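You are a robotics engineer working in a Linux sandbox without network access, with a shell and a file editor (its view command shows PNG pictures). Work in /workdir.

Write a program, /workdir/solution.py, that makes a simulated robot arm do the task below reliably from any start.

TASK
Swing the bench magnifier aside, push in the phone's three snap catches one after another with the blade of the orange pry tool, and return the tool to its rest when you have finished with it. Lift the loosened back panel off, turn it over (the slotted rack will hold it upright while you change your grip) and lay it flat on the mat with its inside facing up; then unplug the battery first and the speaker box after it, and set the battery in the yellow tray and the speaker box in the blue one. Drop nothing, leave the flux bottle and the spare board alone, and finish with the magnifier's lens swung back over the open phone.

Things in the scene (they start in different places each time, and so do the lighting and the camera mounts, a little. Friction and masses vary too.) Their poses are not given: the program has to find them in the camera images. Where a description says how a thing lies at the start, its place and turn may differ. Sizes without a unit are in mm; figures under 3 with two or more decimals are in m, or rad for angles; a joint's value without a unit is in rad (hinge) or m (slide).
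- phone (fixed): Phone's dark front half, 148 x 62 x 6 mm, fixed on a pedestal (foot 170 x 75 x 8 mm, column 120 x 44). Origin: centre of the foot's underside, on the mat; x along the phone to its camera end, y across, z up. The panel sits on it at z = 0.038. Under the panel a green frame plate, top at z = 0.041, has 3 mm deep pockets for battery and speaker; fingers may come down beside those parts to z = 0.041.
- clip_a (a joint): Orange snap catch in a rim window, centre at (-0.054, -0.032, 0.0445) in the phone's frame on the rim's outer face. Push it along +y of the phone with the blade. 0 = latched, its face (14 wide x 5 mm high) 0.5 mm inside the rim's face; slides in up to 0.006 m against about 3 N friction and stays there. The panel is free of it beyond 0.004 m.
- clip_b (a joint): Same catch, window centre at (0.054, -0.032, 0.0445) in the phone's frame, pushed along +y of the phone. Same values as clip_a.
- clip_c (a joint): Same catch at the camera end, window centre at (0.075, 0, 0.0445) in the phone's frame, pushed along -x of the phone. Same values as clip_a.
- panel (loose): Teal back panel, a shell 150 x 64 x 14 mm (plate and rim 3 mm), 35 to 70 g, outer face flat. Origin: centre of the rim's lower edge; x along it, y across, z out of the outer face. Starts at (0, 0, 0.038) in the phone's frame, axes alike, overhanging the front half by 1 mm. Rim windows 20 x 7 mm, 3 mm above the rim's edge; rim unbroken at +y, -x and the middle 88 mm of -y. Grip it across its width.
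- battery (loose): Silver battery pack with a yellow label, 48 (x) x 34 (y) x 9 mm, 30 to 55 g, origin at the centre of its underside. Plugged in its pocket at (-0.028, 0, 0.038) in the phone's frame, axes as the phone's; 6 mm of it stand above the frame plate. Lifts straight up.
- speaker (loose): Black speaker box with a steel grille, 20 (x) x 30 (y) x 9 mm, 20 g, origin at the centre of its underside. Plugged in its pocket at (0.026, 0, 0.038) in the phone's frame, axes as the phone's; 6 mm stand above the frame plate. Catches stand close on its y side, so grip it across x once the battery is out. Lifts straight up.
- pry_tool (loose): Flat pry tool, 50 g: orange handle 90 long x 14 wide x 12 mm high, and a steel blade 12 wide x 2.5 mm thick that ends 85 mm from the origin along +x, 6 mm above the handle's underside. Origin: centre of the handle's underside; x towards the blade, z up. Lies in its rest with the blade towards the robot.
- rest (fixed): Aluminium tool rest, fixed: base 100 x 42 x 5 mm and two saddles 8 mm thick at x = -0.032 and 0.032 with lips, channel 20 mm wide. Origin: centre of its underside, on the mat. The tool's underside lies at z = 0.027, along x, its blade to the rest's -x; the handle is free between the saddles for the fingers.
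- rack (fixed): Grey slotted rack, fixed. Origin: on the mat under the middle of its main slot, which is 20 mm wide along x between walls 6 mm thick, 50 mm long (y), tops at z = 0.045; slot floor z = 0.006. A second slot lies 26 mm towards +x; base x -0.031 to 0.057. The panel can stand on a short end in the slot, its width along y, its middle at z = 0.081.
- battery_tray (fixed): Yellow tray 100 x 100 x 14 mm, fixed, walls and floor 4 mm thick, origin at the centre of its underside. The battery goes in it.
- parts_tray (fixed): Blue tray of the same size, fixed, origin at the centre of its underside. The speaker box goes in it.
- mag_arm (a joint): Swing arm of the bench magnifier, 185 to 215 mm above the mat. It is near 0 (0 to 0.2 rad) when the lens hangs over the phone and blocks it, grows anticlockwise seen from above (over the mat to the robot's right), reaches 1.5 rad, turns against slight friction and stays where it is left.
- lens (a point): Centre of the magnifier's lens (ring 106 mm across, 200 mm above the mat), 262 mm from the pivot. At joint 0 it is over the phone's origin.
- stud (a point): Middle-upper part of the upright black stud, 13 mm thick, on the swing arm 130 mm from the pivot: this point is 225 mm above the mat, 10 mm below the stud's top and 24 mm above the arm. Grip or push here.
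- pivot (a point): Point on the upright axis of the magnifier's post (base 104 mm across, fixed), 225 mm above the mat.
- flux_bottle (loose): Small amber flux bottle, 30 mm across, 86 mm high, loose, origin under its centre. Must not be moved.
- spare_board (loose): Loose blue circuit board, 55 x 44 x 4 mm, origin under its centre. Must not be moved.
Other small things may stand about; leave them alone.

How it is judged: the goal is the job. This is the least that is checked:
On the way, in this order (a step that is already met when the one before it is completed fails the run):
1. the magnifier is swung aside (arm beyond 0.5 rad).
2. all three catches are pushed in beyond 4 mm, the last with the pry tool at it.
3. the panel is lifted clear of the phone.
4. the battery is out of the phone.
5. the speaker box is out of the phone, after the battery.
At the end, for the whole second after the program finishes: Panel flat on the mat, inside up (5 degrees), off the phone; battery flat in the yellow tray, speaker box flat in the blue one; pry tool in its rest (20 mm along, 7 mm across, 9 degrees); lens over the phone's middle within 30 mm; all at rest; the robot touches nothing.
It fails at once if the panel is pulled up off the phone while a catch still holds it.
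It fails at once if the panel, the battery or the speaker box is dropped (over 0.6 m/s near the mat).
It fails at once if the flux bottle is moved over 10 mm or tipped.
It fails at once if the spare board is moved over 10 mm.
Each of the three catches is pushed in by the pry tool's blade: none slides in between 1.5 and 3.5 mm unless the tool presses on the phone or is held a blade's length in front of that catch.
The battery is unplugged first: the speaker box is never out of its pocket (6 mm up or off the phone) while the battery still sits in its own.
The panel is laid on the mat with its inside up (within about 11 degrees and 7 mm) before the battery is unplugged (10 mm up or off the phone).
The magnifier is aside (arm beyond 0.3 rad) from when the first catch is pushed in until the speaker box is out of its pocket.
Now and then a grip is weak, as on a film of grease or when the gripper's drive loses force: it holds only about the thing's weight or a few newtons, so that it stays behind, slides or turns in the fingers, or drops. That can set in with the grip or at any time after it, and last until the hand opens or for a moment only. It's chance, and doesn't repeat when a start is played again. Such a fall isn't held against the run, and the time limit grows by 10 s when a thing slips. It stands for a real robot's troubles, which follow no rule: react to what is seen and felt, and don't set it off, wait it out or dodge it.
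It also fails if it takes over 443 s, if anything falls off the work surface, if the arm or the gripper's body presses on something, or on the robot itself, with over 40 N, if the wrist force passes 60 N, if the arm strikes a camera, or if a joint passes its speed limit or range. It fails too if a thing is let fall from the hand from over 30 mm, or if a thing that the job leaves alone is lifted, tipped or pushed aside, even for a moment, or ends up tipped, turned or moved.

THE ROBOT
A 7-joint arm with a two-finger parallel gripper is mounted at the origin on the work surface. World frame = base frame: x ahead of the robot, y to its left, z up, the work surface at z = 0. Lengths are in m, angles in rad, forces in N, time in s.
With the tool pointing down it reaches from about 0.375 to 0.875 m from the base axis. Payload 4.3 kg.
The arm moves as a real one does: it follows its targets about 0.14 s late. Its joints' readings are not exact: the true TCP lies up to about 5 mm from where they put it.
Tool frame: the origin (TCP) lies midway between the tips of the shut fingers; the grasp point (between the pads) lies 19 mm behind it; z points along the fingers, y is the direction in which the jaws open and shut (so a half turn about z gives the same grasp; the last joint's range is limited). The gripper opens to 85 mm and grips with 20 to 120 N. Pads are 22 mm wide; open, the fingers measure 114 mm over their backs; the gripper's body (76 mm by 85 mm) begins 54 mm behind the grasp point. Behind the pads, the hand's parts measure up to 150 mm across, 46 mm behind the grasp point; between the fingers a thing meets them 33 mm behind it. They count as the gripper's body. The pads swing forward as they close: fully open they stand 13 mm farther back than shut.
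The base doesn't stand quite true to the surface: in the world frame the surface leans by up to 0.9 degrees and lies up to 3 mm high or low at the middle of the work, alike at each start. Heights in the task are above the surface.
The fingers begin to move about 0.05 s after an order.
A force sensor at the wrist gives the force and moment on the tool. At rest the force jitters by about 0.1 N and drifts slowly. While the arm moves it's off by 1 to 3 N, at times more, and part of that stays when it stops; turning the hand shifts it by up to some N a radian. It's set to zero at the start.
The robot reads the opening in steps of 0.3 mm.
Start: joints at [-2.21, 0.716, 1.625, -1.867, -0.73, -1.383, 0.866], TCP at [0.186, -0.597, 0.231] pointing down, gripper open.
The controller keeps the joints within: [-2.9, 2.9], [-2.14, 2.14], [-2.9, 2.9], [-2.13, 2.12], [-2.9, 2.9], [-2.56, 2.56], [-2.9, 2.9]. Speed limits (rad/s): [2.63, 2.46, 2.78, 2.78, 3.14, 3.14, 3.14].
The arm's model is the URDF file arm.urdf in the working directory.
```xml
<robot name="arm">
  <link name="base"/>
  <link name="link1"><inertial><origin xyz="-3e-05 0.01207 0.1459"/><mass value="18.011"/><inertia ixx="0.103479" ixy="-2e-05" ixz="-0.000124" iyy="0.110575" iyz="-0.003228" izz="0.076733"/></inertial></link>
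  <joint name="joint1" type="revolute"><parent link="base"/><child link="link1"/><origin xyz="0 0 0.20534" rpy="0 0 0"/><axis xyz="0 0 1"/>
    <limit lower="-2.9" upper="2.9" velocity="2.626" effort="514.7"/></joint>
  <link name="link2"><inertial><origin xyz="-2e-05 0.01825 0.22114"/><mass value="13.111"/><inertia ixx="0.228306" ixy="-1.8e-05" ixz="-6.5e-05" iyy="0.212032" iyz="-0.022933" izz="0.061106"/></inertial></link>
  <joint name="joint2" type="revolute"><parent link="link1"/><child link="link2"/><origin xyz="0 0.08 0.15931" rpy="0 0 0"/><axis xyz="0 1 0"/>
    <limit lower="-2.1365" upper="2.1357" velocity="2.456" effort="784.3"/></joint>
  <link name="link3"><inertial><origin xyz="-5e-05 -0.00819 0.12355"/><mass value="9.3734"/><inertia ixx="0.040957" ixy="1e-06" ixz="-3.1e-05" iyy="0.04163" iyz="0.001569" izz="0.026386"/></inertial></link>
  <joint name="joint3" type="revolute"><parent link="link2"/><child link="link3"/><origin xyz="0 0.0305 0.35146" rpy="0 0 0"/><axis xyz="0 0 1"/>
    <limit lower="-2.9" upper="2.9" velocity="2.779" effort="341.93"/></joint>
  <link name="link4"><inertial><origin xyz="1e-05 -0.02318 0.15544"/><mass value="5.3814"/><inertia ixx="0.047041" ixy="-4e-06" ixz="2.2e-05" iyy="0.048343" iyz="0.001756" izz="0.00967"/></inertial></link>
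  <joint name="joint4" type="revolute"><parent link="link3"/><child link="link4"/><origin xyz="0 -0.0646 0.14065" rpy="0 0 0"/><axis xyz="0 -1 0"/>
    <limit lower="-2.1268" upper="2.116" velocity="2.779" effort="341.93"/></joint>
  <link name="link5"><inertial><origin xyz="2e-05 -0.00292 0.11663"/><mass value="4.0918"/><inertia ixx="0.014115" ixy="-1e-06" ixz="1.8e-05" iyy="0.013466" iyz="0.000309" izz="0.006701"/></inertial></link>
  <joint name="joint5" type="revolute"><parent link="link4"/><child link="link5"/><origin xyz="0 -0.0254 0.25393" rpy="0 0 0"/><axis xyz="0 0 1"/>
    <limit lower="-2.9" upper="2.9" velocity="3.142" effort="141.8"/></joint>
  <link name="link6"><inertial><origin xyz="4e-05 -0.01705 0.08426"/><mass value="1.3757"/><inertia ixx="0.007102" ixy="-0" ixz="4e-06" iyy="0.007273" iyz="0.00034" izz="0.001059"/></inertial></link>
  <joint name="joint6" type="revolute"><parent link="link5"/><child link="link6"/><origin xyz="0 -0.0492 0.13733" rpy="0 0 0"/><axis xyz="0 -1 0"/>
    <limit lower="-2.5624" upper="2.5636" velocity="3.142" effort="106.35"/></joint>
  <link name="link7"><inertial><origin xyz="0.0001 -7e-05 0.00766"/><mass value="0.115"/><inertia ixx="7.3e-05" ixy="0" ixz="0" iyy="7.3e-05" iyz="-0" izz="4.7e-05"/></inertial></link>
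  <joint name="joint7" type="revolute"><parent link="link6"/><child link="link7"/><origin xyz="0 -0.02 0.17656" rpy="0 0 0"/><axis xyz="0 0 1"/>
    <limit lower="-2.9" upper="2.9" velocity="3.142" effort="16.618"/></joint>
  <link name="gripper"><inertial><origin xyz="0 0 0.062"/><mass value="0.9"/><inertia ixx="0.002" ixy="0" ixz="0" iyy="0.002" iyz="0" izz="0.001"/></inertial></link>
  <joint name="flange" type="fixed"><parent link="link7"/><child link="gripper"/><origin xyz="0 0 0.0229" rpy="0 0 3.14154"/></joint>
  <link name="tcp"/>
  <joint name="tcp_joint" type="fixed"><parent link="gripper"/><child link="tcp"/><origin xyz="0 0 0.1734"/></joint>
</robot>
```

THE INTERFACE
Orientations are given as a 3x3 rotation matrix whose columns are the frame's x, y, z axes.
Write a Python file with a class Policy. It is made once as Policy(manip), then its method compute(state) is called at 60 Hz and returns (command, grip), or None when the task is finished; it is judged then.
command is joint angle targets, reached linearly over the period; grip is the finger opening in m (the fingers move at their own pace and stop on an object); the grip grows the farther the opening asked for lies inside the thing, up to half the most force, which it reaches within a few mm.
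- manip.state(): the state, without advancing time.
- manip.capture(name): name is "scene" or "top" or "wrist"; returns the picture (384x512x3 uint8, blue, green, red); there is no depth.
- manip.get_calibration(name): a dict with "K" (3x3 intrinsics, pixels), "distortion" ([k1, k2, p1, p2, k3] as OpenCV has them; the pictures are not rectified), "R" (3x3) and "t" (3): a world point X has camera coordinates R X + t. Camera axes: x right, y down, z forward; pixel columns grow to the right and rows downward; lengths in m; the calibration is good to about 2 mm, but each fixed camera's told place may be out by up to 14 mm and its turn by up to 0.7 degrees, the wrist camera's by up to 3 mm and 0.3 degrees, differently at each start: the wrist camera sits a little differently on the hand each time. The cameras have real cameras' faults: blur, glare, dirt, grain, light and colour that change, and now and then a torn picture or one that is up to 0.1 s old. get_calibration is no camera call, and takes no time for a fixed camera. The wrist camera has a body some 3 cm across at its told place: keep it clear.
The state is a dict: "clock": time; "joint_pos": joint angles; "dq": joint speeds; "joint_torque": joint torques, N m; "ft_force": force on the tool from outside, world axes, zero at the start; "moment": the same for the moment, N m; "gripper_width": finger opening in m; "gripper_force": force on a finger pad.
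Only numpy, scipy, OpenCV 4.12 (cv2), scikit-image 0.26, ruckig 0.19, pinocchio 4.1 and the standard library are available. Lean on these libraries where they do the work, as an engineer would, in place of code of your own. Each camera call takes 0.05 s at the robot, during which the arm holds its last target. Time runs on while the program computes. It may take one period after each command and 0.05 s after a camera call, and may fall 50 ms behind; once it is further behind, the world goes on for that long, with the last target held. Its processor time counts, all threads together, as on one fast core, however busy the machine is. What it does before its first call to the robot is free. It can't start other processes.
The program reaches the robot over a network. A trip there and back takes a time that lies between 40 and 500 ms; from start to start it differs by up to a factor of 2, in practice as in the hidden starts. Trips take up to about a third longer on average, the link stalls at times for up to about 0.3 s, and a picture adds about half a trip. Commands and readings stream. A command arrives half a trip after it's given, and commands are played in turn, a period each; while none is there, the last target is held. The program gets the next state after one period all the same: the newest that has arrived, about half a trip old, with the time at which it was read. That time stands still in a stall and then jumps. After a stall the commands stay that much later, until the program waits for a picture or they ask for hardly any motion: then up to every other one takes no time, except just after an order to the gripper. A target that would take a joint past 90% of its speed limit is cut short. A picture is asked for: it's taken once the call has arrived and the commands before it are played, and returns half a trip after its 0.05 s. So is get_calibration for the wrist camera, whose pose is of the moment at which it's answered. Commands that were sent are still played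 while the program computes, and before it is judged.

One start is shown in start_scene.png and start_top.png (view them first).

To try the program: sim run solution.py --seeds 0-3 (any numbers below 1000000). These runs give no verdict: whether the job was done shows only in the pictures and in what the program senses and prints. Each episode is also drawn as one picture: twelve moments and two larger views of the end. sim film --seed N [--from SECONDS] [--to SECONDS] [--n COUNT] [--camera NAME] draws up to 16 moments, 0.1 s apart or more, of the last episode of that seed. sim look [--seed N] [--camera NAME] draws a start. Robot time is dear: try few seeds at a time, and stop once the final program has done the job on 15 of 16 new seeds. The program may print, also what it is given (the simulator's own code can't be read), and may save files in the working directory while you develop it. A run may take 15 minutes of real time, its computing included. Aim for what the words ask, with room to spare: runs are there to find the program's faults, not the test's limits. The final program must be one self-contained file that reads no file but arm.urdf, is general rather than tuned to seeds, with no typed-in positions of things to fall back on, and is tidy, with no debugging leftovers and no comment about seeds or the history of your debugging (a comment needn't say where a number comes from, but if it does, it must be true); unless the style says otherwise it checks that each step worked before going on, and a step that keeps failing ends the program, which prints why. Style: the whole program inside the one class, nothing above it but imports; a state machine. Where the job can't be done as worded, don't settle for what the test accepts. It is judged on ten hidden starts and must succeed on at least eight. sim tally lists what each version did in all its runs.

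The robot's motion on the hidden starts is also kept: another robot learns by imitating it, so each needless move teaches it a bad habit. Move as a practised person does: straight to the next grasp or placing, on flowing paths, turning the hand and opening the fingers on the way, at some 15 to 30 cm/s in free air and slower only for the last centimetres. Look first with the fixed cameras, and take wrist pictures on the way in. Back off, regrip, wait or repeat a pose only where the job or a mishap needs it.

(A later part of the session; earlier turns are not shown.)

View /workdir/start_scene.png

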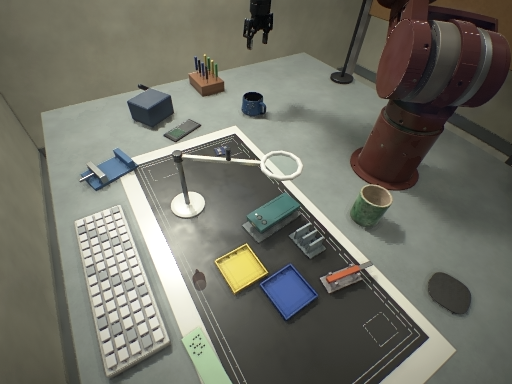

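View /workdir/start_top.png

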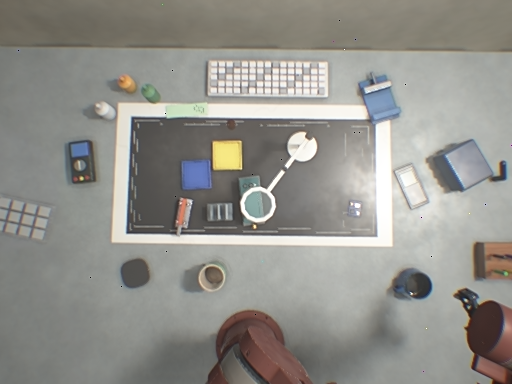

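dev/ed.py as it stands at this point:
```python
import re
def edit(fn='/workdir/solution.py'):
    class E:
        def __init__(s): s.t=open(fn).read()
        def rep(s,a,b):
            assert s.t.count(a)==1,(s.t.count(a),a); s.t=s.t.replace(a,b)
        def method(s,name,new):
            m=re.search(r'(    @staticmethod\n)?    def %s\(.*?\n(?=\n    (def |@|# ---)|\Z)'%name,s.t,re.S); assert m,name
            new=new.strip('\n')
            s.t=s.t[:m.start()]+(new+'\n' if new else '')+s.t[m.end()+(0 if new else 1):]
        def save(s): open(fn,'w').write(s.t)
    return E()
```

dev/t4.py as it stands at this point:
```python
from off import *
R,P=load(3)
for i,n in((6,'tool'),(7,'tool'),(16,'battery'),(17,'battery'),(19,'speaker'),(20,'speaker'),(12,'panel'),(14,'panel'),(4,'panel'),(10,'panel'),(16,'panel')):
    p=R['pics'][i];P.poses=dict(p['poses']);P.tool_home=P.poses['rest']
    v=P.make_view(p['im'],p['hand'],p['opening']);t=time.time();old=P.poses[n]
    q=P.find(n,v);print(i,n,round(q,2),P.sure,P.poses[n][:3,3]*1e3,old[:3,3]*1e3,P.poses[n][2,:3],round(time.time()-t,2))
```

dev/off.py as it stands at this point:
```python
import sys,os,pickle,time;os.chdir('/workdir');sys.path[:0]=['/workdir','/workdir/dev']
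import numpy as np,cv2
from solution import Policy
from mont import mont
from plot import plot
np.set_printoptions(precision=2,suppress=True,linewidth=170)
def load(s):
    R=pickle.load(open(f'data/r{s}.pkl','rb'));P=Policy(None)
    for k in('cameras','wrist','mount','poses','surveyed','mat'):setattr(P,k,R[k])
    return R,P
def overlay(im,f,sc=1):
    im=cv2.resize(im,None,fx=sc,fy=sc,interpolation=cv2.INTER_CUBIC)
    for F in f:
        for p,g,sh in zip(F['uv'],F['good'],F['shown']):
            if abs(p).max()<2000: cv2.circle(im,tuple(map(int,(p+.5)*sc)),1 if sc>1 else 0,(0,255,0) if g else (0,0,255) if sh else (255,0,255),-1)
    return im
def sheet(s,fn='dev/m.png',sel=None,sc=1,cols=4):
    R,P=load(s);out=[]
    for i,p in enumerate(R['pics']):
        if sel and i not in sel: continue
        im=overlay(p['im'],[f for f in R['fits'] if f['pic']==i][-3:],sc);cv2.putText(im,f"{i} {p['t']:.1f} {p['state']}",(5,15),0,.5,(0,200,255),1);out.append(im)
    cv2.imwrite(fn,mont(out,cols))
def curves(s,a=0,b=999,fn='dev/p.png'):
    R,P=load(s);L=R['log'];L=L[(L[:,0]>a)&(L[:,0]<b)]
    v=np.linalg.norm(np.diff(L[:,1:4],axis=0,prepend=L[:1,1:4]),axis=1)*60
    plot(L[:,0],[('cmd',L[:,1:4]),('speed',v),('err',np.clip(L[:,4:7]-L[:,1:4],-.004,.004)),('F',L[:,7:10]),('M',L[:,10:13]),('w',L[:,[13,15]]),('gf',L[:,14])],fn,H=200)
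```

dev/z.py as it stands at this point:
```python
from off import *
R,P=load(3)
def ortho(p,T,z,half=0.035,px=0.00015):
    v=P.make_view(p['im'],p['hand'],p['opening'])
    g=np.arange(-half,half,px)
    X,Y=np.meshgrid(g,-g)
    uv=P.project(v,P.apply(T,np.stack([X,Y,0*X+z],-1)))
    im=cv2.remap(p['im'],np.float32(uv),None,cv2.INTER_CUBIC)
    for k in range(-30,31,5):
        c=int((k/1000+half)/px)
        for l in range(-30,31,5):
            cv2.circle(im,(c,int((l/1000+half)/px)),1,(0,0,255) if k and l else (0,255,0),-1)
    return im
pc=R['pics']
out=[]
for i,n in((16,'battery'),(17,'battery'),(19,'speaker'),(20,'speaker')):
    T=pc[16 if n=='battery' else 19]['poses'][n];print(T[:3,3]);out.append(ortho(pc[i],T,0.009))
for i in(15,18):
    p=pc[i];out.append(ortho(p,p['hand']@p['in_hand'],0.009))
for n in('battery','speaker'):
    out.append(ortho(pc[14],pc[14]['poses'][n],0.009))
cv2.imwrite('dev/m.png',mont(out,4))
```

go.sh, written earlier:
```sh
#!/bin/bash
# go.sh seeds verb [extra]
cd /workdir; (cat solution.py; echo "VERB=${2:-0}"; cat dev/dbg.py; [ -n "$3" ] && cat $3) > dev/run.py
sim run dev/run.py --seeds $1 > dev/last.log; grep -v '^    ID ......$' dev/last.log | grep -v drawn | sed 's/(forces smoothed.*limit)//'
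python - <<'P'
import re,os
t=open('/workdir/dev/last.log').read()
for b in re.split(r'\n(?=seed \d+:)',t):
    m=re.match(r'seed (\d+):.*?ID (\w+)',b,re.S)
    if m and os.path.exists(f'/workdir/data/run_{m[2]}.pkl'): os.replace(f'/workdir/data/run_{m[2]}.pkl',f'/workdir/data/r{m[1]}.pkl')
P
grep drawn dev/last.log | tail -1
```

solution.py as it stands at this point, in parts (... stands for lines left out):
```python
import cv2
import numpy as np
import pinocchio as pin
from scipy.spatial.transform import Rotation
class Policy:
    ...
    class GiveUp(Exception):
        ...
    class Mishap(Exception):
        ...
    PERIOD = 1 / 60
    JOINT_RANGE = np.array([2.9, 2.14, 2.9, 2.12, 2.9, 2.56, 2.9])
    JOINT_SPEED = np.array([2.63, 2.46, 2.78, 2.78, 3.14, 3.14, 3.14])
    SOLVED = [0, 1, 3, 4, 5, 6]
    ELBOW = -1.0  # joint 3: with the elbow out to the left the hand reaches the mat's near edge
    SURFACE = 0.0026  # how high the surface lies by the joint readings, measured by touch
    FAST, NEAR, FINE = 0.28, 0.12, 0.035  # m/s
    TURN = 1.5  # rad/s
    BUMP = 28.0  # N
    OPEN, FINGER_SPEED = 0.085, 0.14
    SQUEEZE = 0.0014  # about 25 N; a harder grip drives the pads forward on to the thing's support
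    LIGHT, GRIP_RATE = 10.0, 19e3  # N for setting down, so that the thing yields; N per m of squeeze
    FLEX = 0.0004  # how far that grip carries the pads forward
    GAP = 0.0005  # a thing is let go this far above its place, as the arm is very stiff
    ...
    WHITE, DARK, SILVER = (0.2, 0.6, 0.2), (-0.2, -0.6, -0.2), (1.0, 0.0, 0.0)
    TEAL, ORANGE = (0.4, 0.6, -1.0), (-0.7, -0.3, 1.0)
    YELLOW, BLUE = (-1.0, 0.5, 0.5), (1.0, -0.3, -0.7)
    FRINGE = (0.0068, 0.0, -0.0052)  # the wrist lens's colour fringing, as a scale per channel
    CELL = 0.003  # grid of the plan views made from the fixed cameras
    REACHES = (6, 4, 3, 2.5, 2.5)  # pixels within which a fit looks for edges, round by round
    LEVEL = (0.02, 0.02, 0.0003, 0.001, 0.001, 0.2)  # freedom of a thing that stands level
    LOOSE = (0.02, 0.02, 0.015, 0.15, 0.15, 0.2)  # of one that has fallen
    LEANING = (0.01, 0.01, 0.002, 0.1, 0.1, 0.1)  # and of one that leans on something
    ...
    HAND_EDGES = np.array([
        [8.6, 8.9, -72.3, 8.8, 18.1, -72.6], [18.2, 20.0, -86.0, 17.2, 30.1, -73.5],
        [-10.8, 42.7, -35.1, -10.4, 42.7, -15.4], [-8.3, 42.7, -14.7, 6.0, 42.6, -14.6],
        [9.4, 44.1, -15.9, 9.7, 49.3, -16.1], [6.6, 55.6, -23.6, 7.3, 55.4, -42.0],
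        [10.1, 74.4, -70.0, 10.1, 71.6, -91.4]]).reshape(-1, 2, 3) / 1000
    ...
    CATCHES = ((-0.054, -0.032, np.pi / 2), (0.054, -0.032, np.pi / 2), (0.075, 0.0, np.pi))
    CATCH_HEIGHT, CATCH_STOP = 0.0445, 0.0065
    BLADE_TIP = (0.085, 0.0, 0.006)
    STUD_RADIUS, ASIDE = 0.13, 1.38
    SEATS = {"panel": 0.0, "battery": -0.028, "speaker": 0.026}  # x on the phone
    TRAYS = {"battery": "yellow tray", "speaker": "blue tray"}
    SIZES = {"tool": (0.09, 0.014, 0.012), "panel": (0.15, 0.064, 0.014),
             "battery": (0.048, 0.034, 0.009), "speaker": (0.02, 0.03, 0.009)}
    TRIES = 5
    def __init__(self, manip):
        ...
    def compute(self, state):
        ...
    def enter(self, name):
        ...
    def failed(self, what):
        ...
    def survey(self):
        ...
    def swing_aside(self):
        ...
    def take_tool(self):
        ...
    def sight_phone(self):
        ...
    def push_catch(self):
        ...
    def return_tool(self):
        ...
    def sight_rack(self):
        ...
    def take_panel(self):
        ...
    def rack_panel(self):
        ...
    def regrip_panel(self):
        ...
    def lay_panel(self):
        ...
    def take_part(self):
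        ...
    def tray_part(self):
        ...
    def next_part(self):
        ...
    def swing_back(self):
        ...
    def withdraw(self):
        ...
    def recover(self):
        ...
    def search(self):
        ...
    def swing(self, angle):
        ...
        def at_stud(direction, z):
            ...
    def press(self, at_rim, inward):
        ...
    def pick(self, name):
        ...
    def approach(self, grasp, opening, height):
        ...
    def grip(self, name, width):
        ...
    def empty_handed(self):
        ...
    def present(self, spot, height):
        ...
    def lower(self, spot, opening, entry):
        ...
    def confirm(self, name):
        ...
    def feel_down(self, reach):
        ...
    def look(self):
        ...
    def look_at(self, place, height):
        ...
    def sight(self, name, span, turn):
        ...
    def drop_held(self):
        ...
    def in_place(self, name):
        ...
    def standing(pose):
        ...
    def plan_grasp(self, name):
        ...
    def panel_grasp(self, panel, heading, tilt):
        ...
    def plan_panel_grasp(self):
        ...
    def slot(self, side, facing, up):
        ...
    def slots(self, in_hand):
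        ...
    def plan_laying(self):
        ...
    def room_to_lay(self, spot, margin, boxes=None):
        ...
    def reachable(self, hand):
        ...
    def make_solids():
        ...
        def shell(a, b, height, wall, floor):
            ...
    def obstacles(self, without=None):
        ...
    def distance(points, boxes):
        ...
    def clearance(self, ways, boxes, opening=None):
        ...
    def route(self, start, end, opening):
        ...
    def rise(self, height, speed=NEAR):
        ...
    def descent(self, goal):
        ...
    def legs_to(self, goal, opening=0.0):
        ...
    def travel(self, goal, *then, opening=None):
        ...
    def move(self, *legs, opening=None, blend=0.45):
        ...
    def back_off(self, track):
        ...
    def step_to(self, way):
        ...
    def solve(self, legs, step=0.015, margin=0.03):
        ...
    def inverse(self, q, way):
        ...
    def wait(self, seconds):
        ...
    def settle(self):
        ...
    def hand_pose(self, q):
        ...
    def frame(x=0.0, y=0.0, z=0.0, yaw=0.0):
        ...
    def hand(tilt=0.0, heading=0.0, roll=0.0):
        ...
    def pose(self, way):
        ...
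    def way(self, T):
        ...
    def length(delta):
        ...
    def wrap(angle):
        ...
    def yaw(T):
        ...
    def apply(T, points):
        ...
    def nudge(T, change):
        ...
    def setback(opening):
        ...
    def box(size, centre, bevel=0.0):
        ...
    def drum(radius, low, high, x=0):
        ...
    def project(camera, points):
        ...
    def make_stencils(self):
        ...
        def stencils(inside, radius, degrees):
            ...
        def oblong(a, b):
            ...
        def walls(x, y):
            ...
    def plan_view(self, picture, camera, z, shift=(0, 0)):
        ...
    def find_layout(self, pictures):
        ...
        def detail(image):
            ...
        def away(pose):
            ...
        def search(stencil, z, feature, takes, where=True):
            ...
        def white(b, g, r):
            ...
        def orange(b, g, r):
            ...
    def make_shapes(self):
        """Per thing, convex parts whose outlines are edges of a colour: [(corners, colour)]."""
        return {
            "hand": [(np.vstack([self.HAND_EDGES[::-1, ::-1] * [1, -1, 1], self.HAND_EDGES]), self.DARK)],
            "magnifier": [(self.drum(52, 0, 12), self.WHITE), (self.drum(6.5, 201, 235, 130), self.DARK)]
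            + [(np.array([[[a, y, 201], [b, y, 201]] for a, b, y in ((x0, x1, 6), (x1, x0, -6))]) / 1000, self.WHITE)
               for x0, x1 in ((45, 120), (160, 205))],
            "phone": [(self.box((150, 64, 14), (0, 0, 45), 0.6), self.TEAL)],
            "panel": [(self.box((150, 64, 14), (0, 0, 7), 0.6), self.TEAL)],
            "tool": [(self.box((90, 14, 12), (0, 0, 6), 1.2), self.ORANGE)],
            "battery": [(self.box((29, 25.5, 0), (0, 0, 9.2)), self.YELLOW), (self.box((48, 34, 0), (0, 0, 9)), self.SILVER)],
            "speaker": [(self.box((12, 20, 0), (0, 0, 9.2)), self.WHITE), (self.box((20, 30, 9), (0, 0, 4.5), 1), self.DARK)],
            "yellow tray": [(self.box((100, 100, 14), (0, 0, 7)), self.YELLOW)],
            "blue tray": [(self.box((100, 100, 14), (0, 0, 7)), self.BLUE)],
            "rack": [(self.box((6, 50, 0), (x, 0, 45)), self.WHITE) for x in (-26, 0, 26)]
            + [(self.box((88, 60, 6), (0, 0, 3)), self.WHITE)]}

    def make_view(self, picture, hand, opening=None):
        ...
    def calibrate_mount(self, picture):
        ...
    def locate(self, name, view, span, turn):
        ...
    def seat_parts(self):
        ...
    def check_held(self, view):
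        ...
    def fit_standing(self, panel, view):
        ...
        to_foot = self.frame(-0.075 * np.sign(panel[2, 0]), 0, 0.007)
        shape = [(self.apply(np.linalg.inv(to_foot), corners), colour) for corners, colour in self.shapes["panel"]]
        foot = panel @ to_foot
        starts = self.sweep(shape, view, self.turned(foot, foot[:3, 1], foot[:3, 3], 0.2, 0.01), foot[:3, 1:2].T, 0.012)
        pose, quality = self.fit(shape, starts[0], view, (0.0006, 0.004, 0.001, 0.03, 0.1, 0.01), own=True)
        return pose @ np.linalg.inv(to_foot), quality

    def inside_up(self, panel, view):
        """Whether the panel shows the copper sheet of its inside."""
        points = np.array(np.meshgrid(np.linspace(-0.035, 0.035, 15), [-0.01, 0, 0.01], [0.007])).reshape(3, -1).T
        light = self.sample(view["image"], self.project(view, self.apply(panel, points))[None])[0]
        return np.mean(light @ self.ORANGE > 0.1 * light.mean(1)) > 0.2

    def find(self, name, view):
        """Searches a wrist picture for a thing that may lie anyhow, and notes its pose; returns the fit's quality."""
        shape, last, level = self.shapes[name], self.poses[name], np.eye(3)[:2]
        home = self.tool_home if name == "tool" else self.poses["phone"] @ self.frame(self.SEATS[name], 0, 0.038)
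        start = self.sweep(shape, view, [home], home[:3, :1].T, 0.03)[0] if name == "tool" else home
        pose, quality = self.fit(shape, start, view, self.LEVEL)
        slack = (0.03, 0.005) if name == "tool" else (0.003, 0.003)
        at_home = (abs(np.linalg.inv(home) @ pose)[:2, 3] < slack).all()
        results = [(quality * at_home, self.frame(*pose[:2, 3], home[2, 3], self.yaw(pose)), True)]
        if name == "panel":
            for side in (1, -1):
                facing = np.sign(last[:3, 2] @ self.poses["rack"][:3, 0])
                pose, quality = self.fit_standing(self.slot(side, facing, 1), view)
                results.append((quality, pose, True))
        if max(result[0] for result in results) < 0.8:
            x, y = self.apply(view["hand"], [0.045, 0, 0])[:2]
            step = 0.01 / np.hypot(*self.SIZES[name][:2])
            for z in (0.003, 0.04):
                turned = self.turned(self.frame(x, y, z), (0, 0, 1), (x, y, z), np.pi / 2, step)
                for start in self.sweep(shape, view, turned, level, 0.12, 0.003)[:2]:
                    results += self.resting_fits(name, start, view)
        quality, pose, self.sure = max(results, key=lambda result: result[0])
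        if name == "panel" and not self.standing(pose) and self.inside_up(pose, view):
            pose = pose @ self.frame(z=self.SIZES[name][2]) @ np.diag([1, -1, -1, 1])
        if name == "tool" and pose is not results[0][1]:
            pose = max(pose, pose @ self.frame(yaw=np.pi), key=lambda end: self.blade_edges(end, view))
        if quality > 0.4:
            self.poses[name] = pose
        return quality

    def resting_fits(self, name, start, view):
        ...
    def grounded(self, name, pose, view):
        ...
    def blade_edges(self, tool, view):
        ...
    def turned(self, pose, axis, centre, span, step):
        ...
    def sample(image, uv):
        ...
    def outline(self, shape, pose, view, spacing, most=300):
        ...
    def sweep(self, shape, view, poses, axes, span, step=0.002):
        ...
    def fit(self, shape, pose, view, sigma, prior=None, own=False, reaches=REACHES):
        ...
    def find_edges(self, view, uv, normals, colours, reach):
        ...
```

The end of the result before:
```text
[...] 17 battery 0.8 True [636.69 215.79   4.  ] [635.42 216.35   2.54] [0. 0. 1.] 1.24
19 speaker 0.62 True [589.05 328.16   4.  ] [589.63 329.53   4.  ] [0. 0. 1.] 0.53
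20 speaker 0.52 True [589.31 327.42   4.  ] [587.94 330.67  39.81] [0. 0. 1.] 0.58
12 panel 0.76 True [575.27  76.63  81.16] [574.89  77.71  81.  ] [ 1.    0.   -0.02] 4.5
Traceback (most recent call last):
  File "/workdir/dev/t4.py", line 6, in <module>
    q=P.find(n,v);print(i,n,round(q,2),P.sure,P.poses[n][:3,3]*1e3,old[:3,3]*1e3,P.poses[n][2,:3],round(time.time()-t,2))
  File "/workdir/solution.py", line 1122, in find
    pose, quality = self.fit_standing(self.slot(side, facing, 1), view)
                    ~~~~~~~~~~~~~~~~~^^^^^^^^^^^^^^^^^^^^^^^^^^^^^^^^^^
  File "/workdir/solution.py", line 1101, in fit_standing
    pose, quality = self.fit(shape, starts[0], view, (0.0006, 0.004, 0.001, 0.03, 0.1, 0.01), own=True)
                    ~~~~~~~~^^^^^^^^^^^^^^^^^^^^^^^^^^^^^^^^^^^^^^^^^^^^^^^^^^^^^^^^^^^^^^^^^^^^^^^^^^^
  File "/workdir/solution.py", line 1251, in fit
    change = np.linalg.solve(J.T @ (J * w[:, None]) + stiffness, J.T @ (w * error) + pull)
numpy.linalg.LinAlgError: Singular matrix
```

```bash
cd /workdir/dev && python - <<'E'
from ed import edit
e=edit()
e.rep('''facing = np.sign(last[:3, 2] @ self.poses["rack"][:3, 0])''','''facing = 1 if last[:3, 2] @ self.poses["rack"][:3, 0] > 0 else -1''')
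e.rep('for result in results) < 0.8:','for result in results) < 0.72:')
e.save()
E
python t4.py; cat > z.py <<'E'
from off import *
R,P=load(3);out=[]
for i,n in((19,'speaker'),(20,'speaker'),(18,'speaker'),(17,'battery'),(15,'battery')):
    p=R['pics'][i];P.poses=dict(R['pics'][19]['poses'])
    v=P.make_view(p['im'],p['hand'],p['opening'])
    T=p['hand']@p['in_hand'] if p['held'] else P.poses[n]
    T,q=P.fit(P.shapes[n],T,v,P.LEVEL);print(q,P.last['swell'])
    im=overlay(p['im'],[P.last],5);c=(P.last['uv'].mean(0)*5).astype(int);out.append(im[c[1]-250:c[1]+250,c[0]-200:c[0]+200])
cv2.imwrite('dev/m.png',mont(out,5))
E
python z.py
```

View /workdir/dev/m.png

```text
6 tool 1.0 True [432.35 241.21  27.  ] [431.24 239.92  27.  ] [0. 0. 1.] 0.01
7 tool 0.98 True [432.7  240.18  27.  ] [432.34 241.21  27.  ] [0. 0. 1.] 0.01
16 battery 0.89 True [636.06 216.14   4.  ] [637.4  216.01   4.  ] [0. 0. 1.] 1.11
17 battery 0.8 True [636.69 215.79   4.  ] [635.42 216.35   2.54] [0. 0. 1.] 1.25
19 speaker 0.62 True [589.05 328.16   4.  ] [589.63 329.53   4.  ] [0. 0. 1.] 0.51
20 speaker 0.52 True [589.31 327.42   4.  ] [587.94 330.67  39.81] [0. 0. 1.] 0.56
12 panel 0.76 True [575.27  76.63  81.16] [574.89  77.71  81.  ] [ 1.    0.   -0.02] 0.07
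14 panel 0.86 True [673.88 -26.38  14.  ] [674.5 -27.   14. ] [ 0.  0. -1.] 4.61
4 panel 0.83 False [490.43 -63.02  39.28] [490.35 -59.73  38.  ] [0.01 0.02 1.  ] 4.45
10 panel 0.96 True [488.44 -63.06  38.  ] [491.19 -63.09  38.  ] [0. 0. 1.] 0.06
16 panel 0.45 True [565.43 313.13  14.  ] [673.88 -26.38  14.06] [0. 0. 1.] 3.64
0.6037735849056604 [-0.59  0.17]
0.5079365079365079 [-0.55  0.25]
0.6981132075471698 [-0.32 -0.06]
0.7966101694915254 [0.08 0.16]
0.7788461538461539 [0.35 0.6 ]
```

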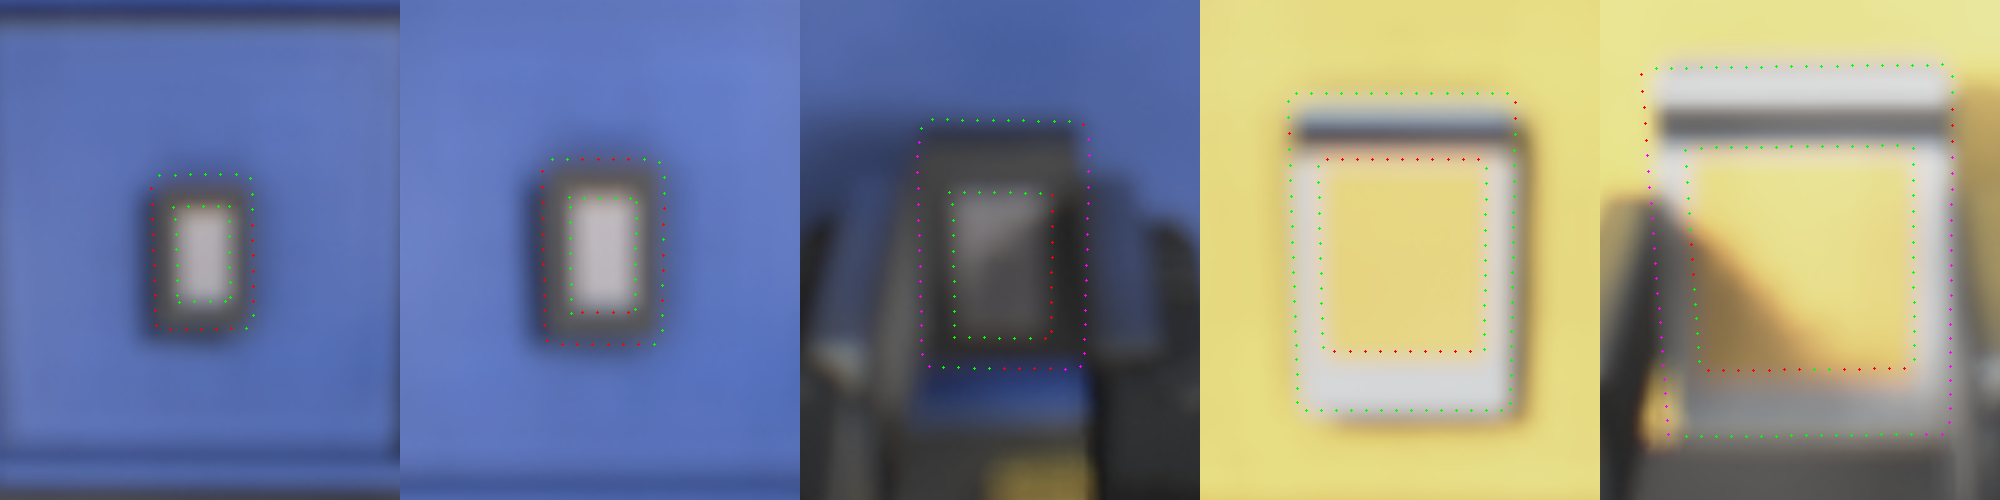

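```bash
cd /workdir/dev && python - <<'E'
from ed import edit
e=edit()
e.rep('self.box((29, 25.5, 0)','self.box((31, 25.5, 0)')
e.rep('''[(self.box((12, 20, 0), (0, 0, 9.2)), self.WHITE), (self.box((20, 30, 9), (0, 0, 4.5), 1), self.DARK)],''','''[(self.box((11.5, 21, 0), (0, 0, 9.2)), self.WHITE)],''')
e.rep('''    def inside_up(self''','''    def looks_right(self, name, pose, view):
        """Whether the picture has a thing's colour where a fit puts it."""
        corners, colour = self.shapes[name][0]
        centre = corners.mean(0)
        inner, rim = (self.sample(view["image"], self.project(view, self.apply(pose, centre + np.concatenate(
            [scale * (corners - centre) for scale in scales])))[None])[0] for scales in ((0.2, 0.4, 0.6, 0.8), (1.35,)))
        hue = inner - inner.mean(1, keepdims=True)
        if name == "speaker":  # a grey grille in a black box
            return np.median(inner) > 1.5 * np.median(rim) and abs(hue).mean() < 0.2 * inner.mean()
        return np.mean(hue @ colour > 0.8 * np.linalg.norm(hue, axis=1) * np.linalg.norm(colour)) > 0.3

    def inside_up(self''')
e.rep('''        quality, pose, self.sure = max(results, key=lambda result: result[0])''',
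'''        quality, pose, self.sure = max(results, key=lambda result: result[0])''')
e.rep('''results = [(quality * at_home, ''','''results = [(quality * (at_home and self.looks_right(name, pose, view)), ''')
e.rep('''                for start in self.sweep(shape, view, turned, level, 0.12, 0.003)[:2]:
                    results += self.resting_fits(name, start, view)''','''                starts = []
                for start in self.sweep(shape, view, turned, level, 0.12, 0.003):
                    if all(np.linalg.norm((start - other)[:2, 3]) > 0.015 for other in starts) and self.looks_right(name, start, view):
                        starts.append(start)
                for start in starts[:3]:
                    results += [result for result in self.resting_fits(name, start, view) if self.looks_right(name, result[1], view)]''')
e.save()
E
python t4.py; ./go.sh 0-3 0
```

```text
6 tool 1.0 True [432.35 241.21  27.  ] [431.24 239.92  27.  ] [0. 0. 1.] 0.01
7 tool 0.98 True [432.7  240.18  27.  ] [432.34 241.21  27.  ] [0. 0. 1.] 0.01
16 battery 0.98 True [635.83 216.1    4.  ] [637.4  216.01   4.  ] [0. 0. 1.] 1.18
17 battery 0.98 True [636.58 215.79   4.  ] [635.42 216.35   2.54] [0. 0. 1.] 2.38
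19 speaker 0.86 True [588.64 326.73   4.  ] [589.63 329.53   4.  ] [0. 0. 1.] 0.43
20 speaker 0.8 True [589.34 329.21   4.  ] [587.94 330.67  39.81] [0. 0. 1.] 0.42
12 panel 0.76 True [575.27  76.63  81.16] [574.89  77.71  81.  ] [ 1.    0.   -0.02] 0.08
14 panel 0.85 True [673.88 -26.38  14.  ] [674.5 -27.   14. ] [ 0.  0. -1.] 6.76
4 panel 0.83 False [490.42 -63.01  39.28] [490.35 -59.73  38.  ] [0.01 0.02 1.  ] 6.64
10 panel 0.96 True [488.44 -63.06  38.  ] [491.19 -63.09  38.  ] [0. 0. 1.] 0.08
16 panel 0.25 True [673.88 -26.38  14.06] [673.88 -26.38  14.06] [-0.  0. -1.] 4.72
seed 0: ran (72.75 s, 0.53 s of it while the program computed)
  peaks : {'wrist_N': 27.05, 'joint_speed': 0.61}
  printed:
    ID e1767c END done
seed 1: ran (78.62 s, 0.84 s of it while the program computed)
  peaks : {'wrist_N': 23.12, 'joint_speed': 0.6}
  printed:
    ID c1b9e4 END done
seed 2: ran (78.99 s, 1.72 s of it while the program computed)
  peaks : {'wrist_N': 17.98, 'joint_speed': 0.6}
  printed:
    59.1 s: the battery isn't seen to lie where it was put
    ID febc0f END done
seed 3: ran (76.94 s, 0.75 s of it while the program computed)
  peaks : {'wrist_N': 17.88, 'joint_speed': 0.62}
  printed:
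    ID d22dc5 END done
4 run
seed 3 drawn, picture: /workdir/pics/film_42_3.png
```

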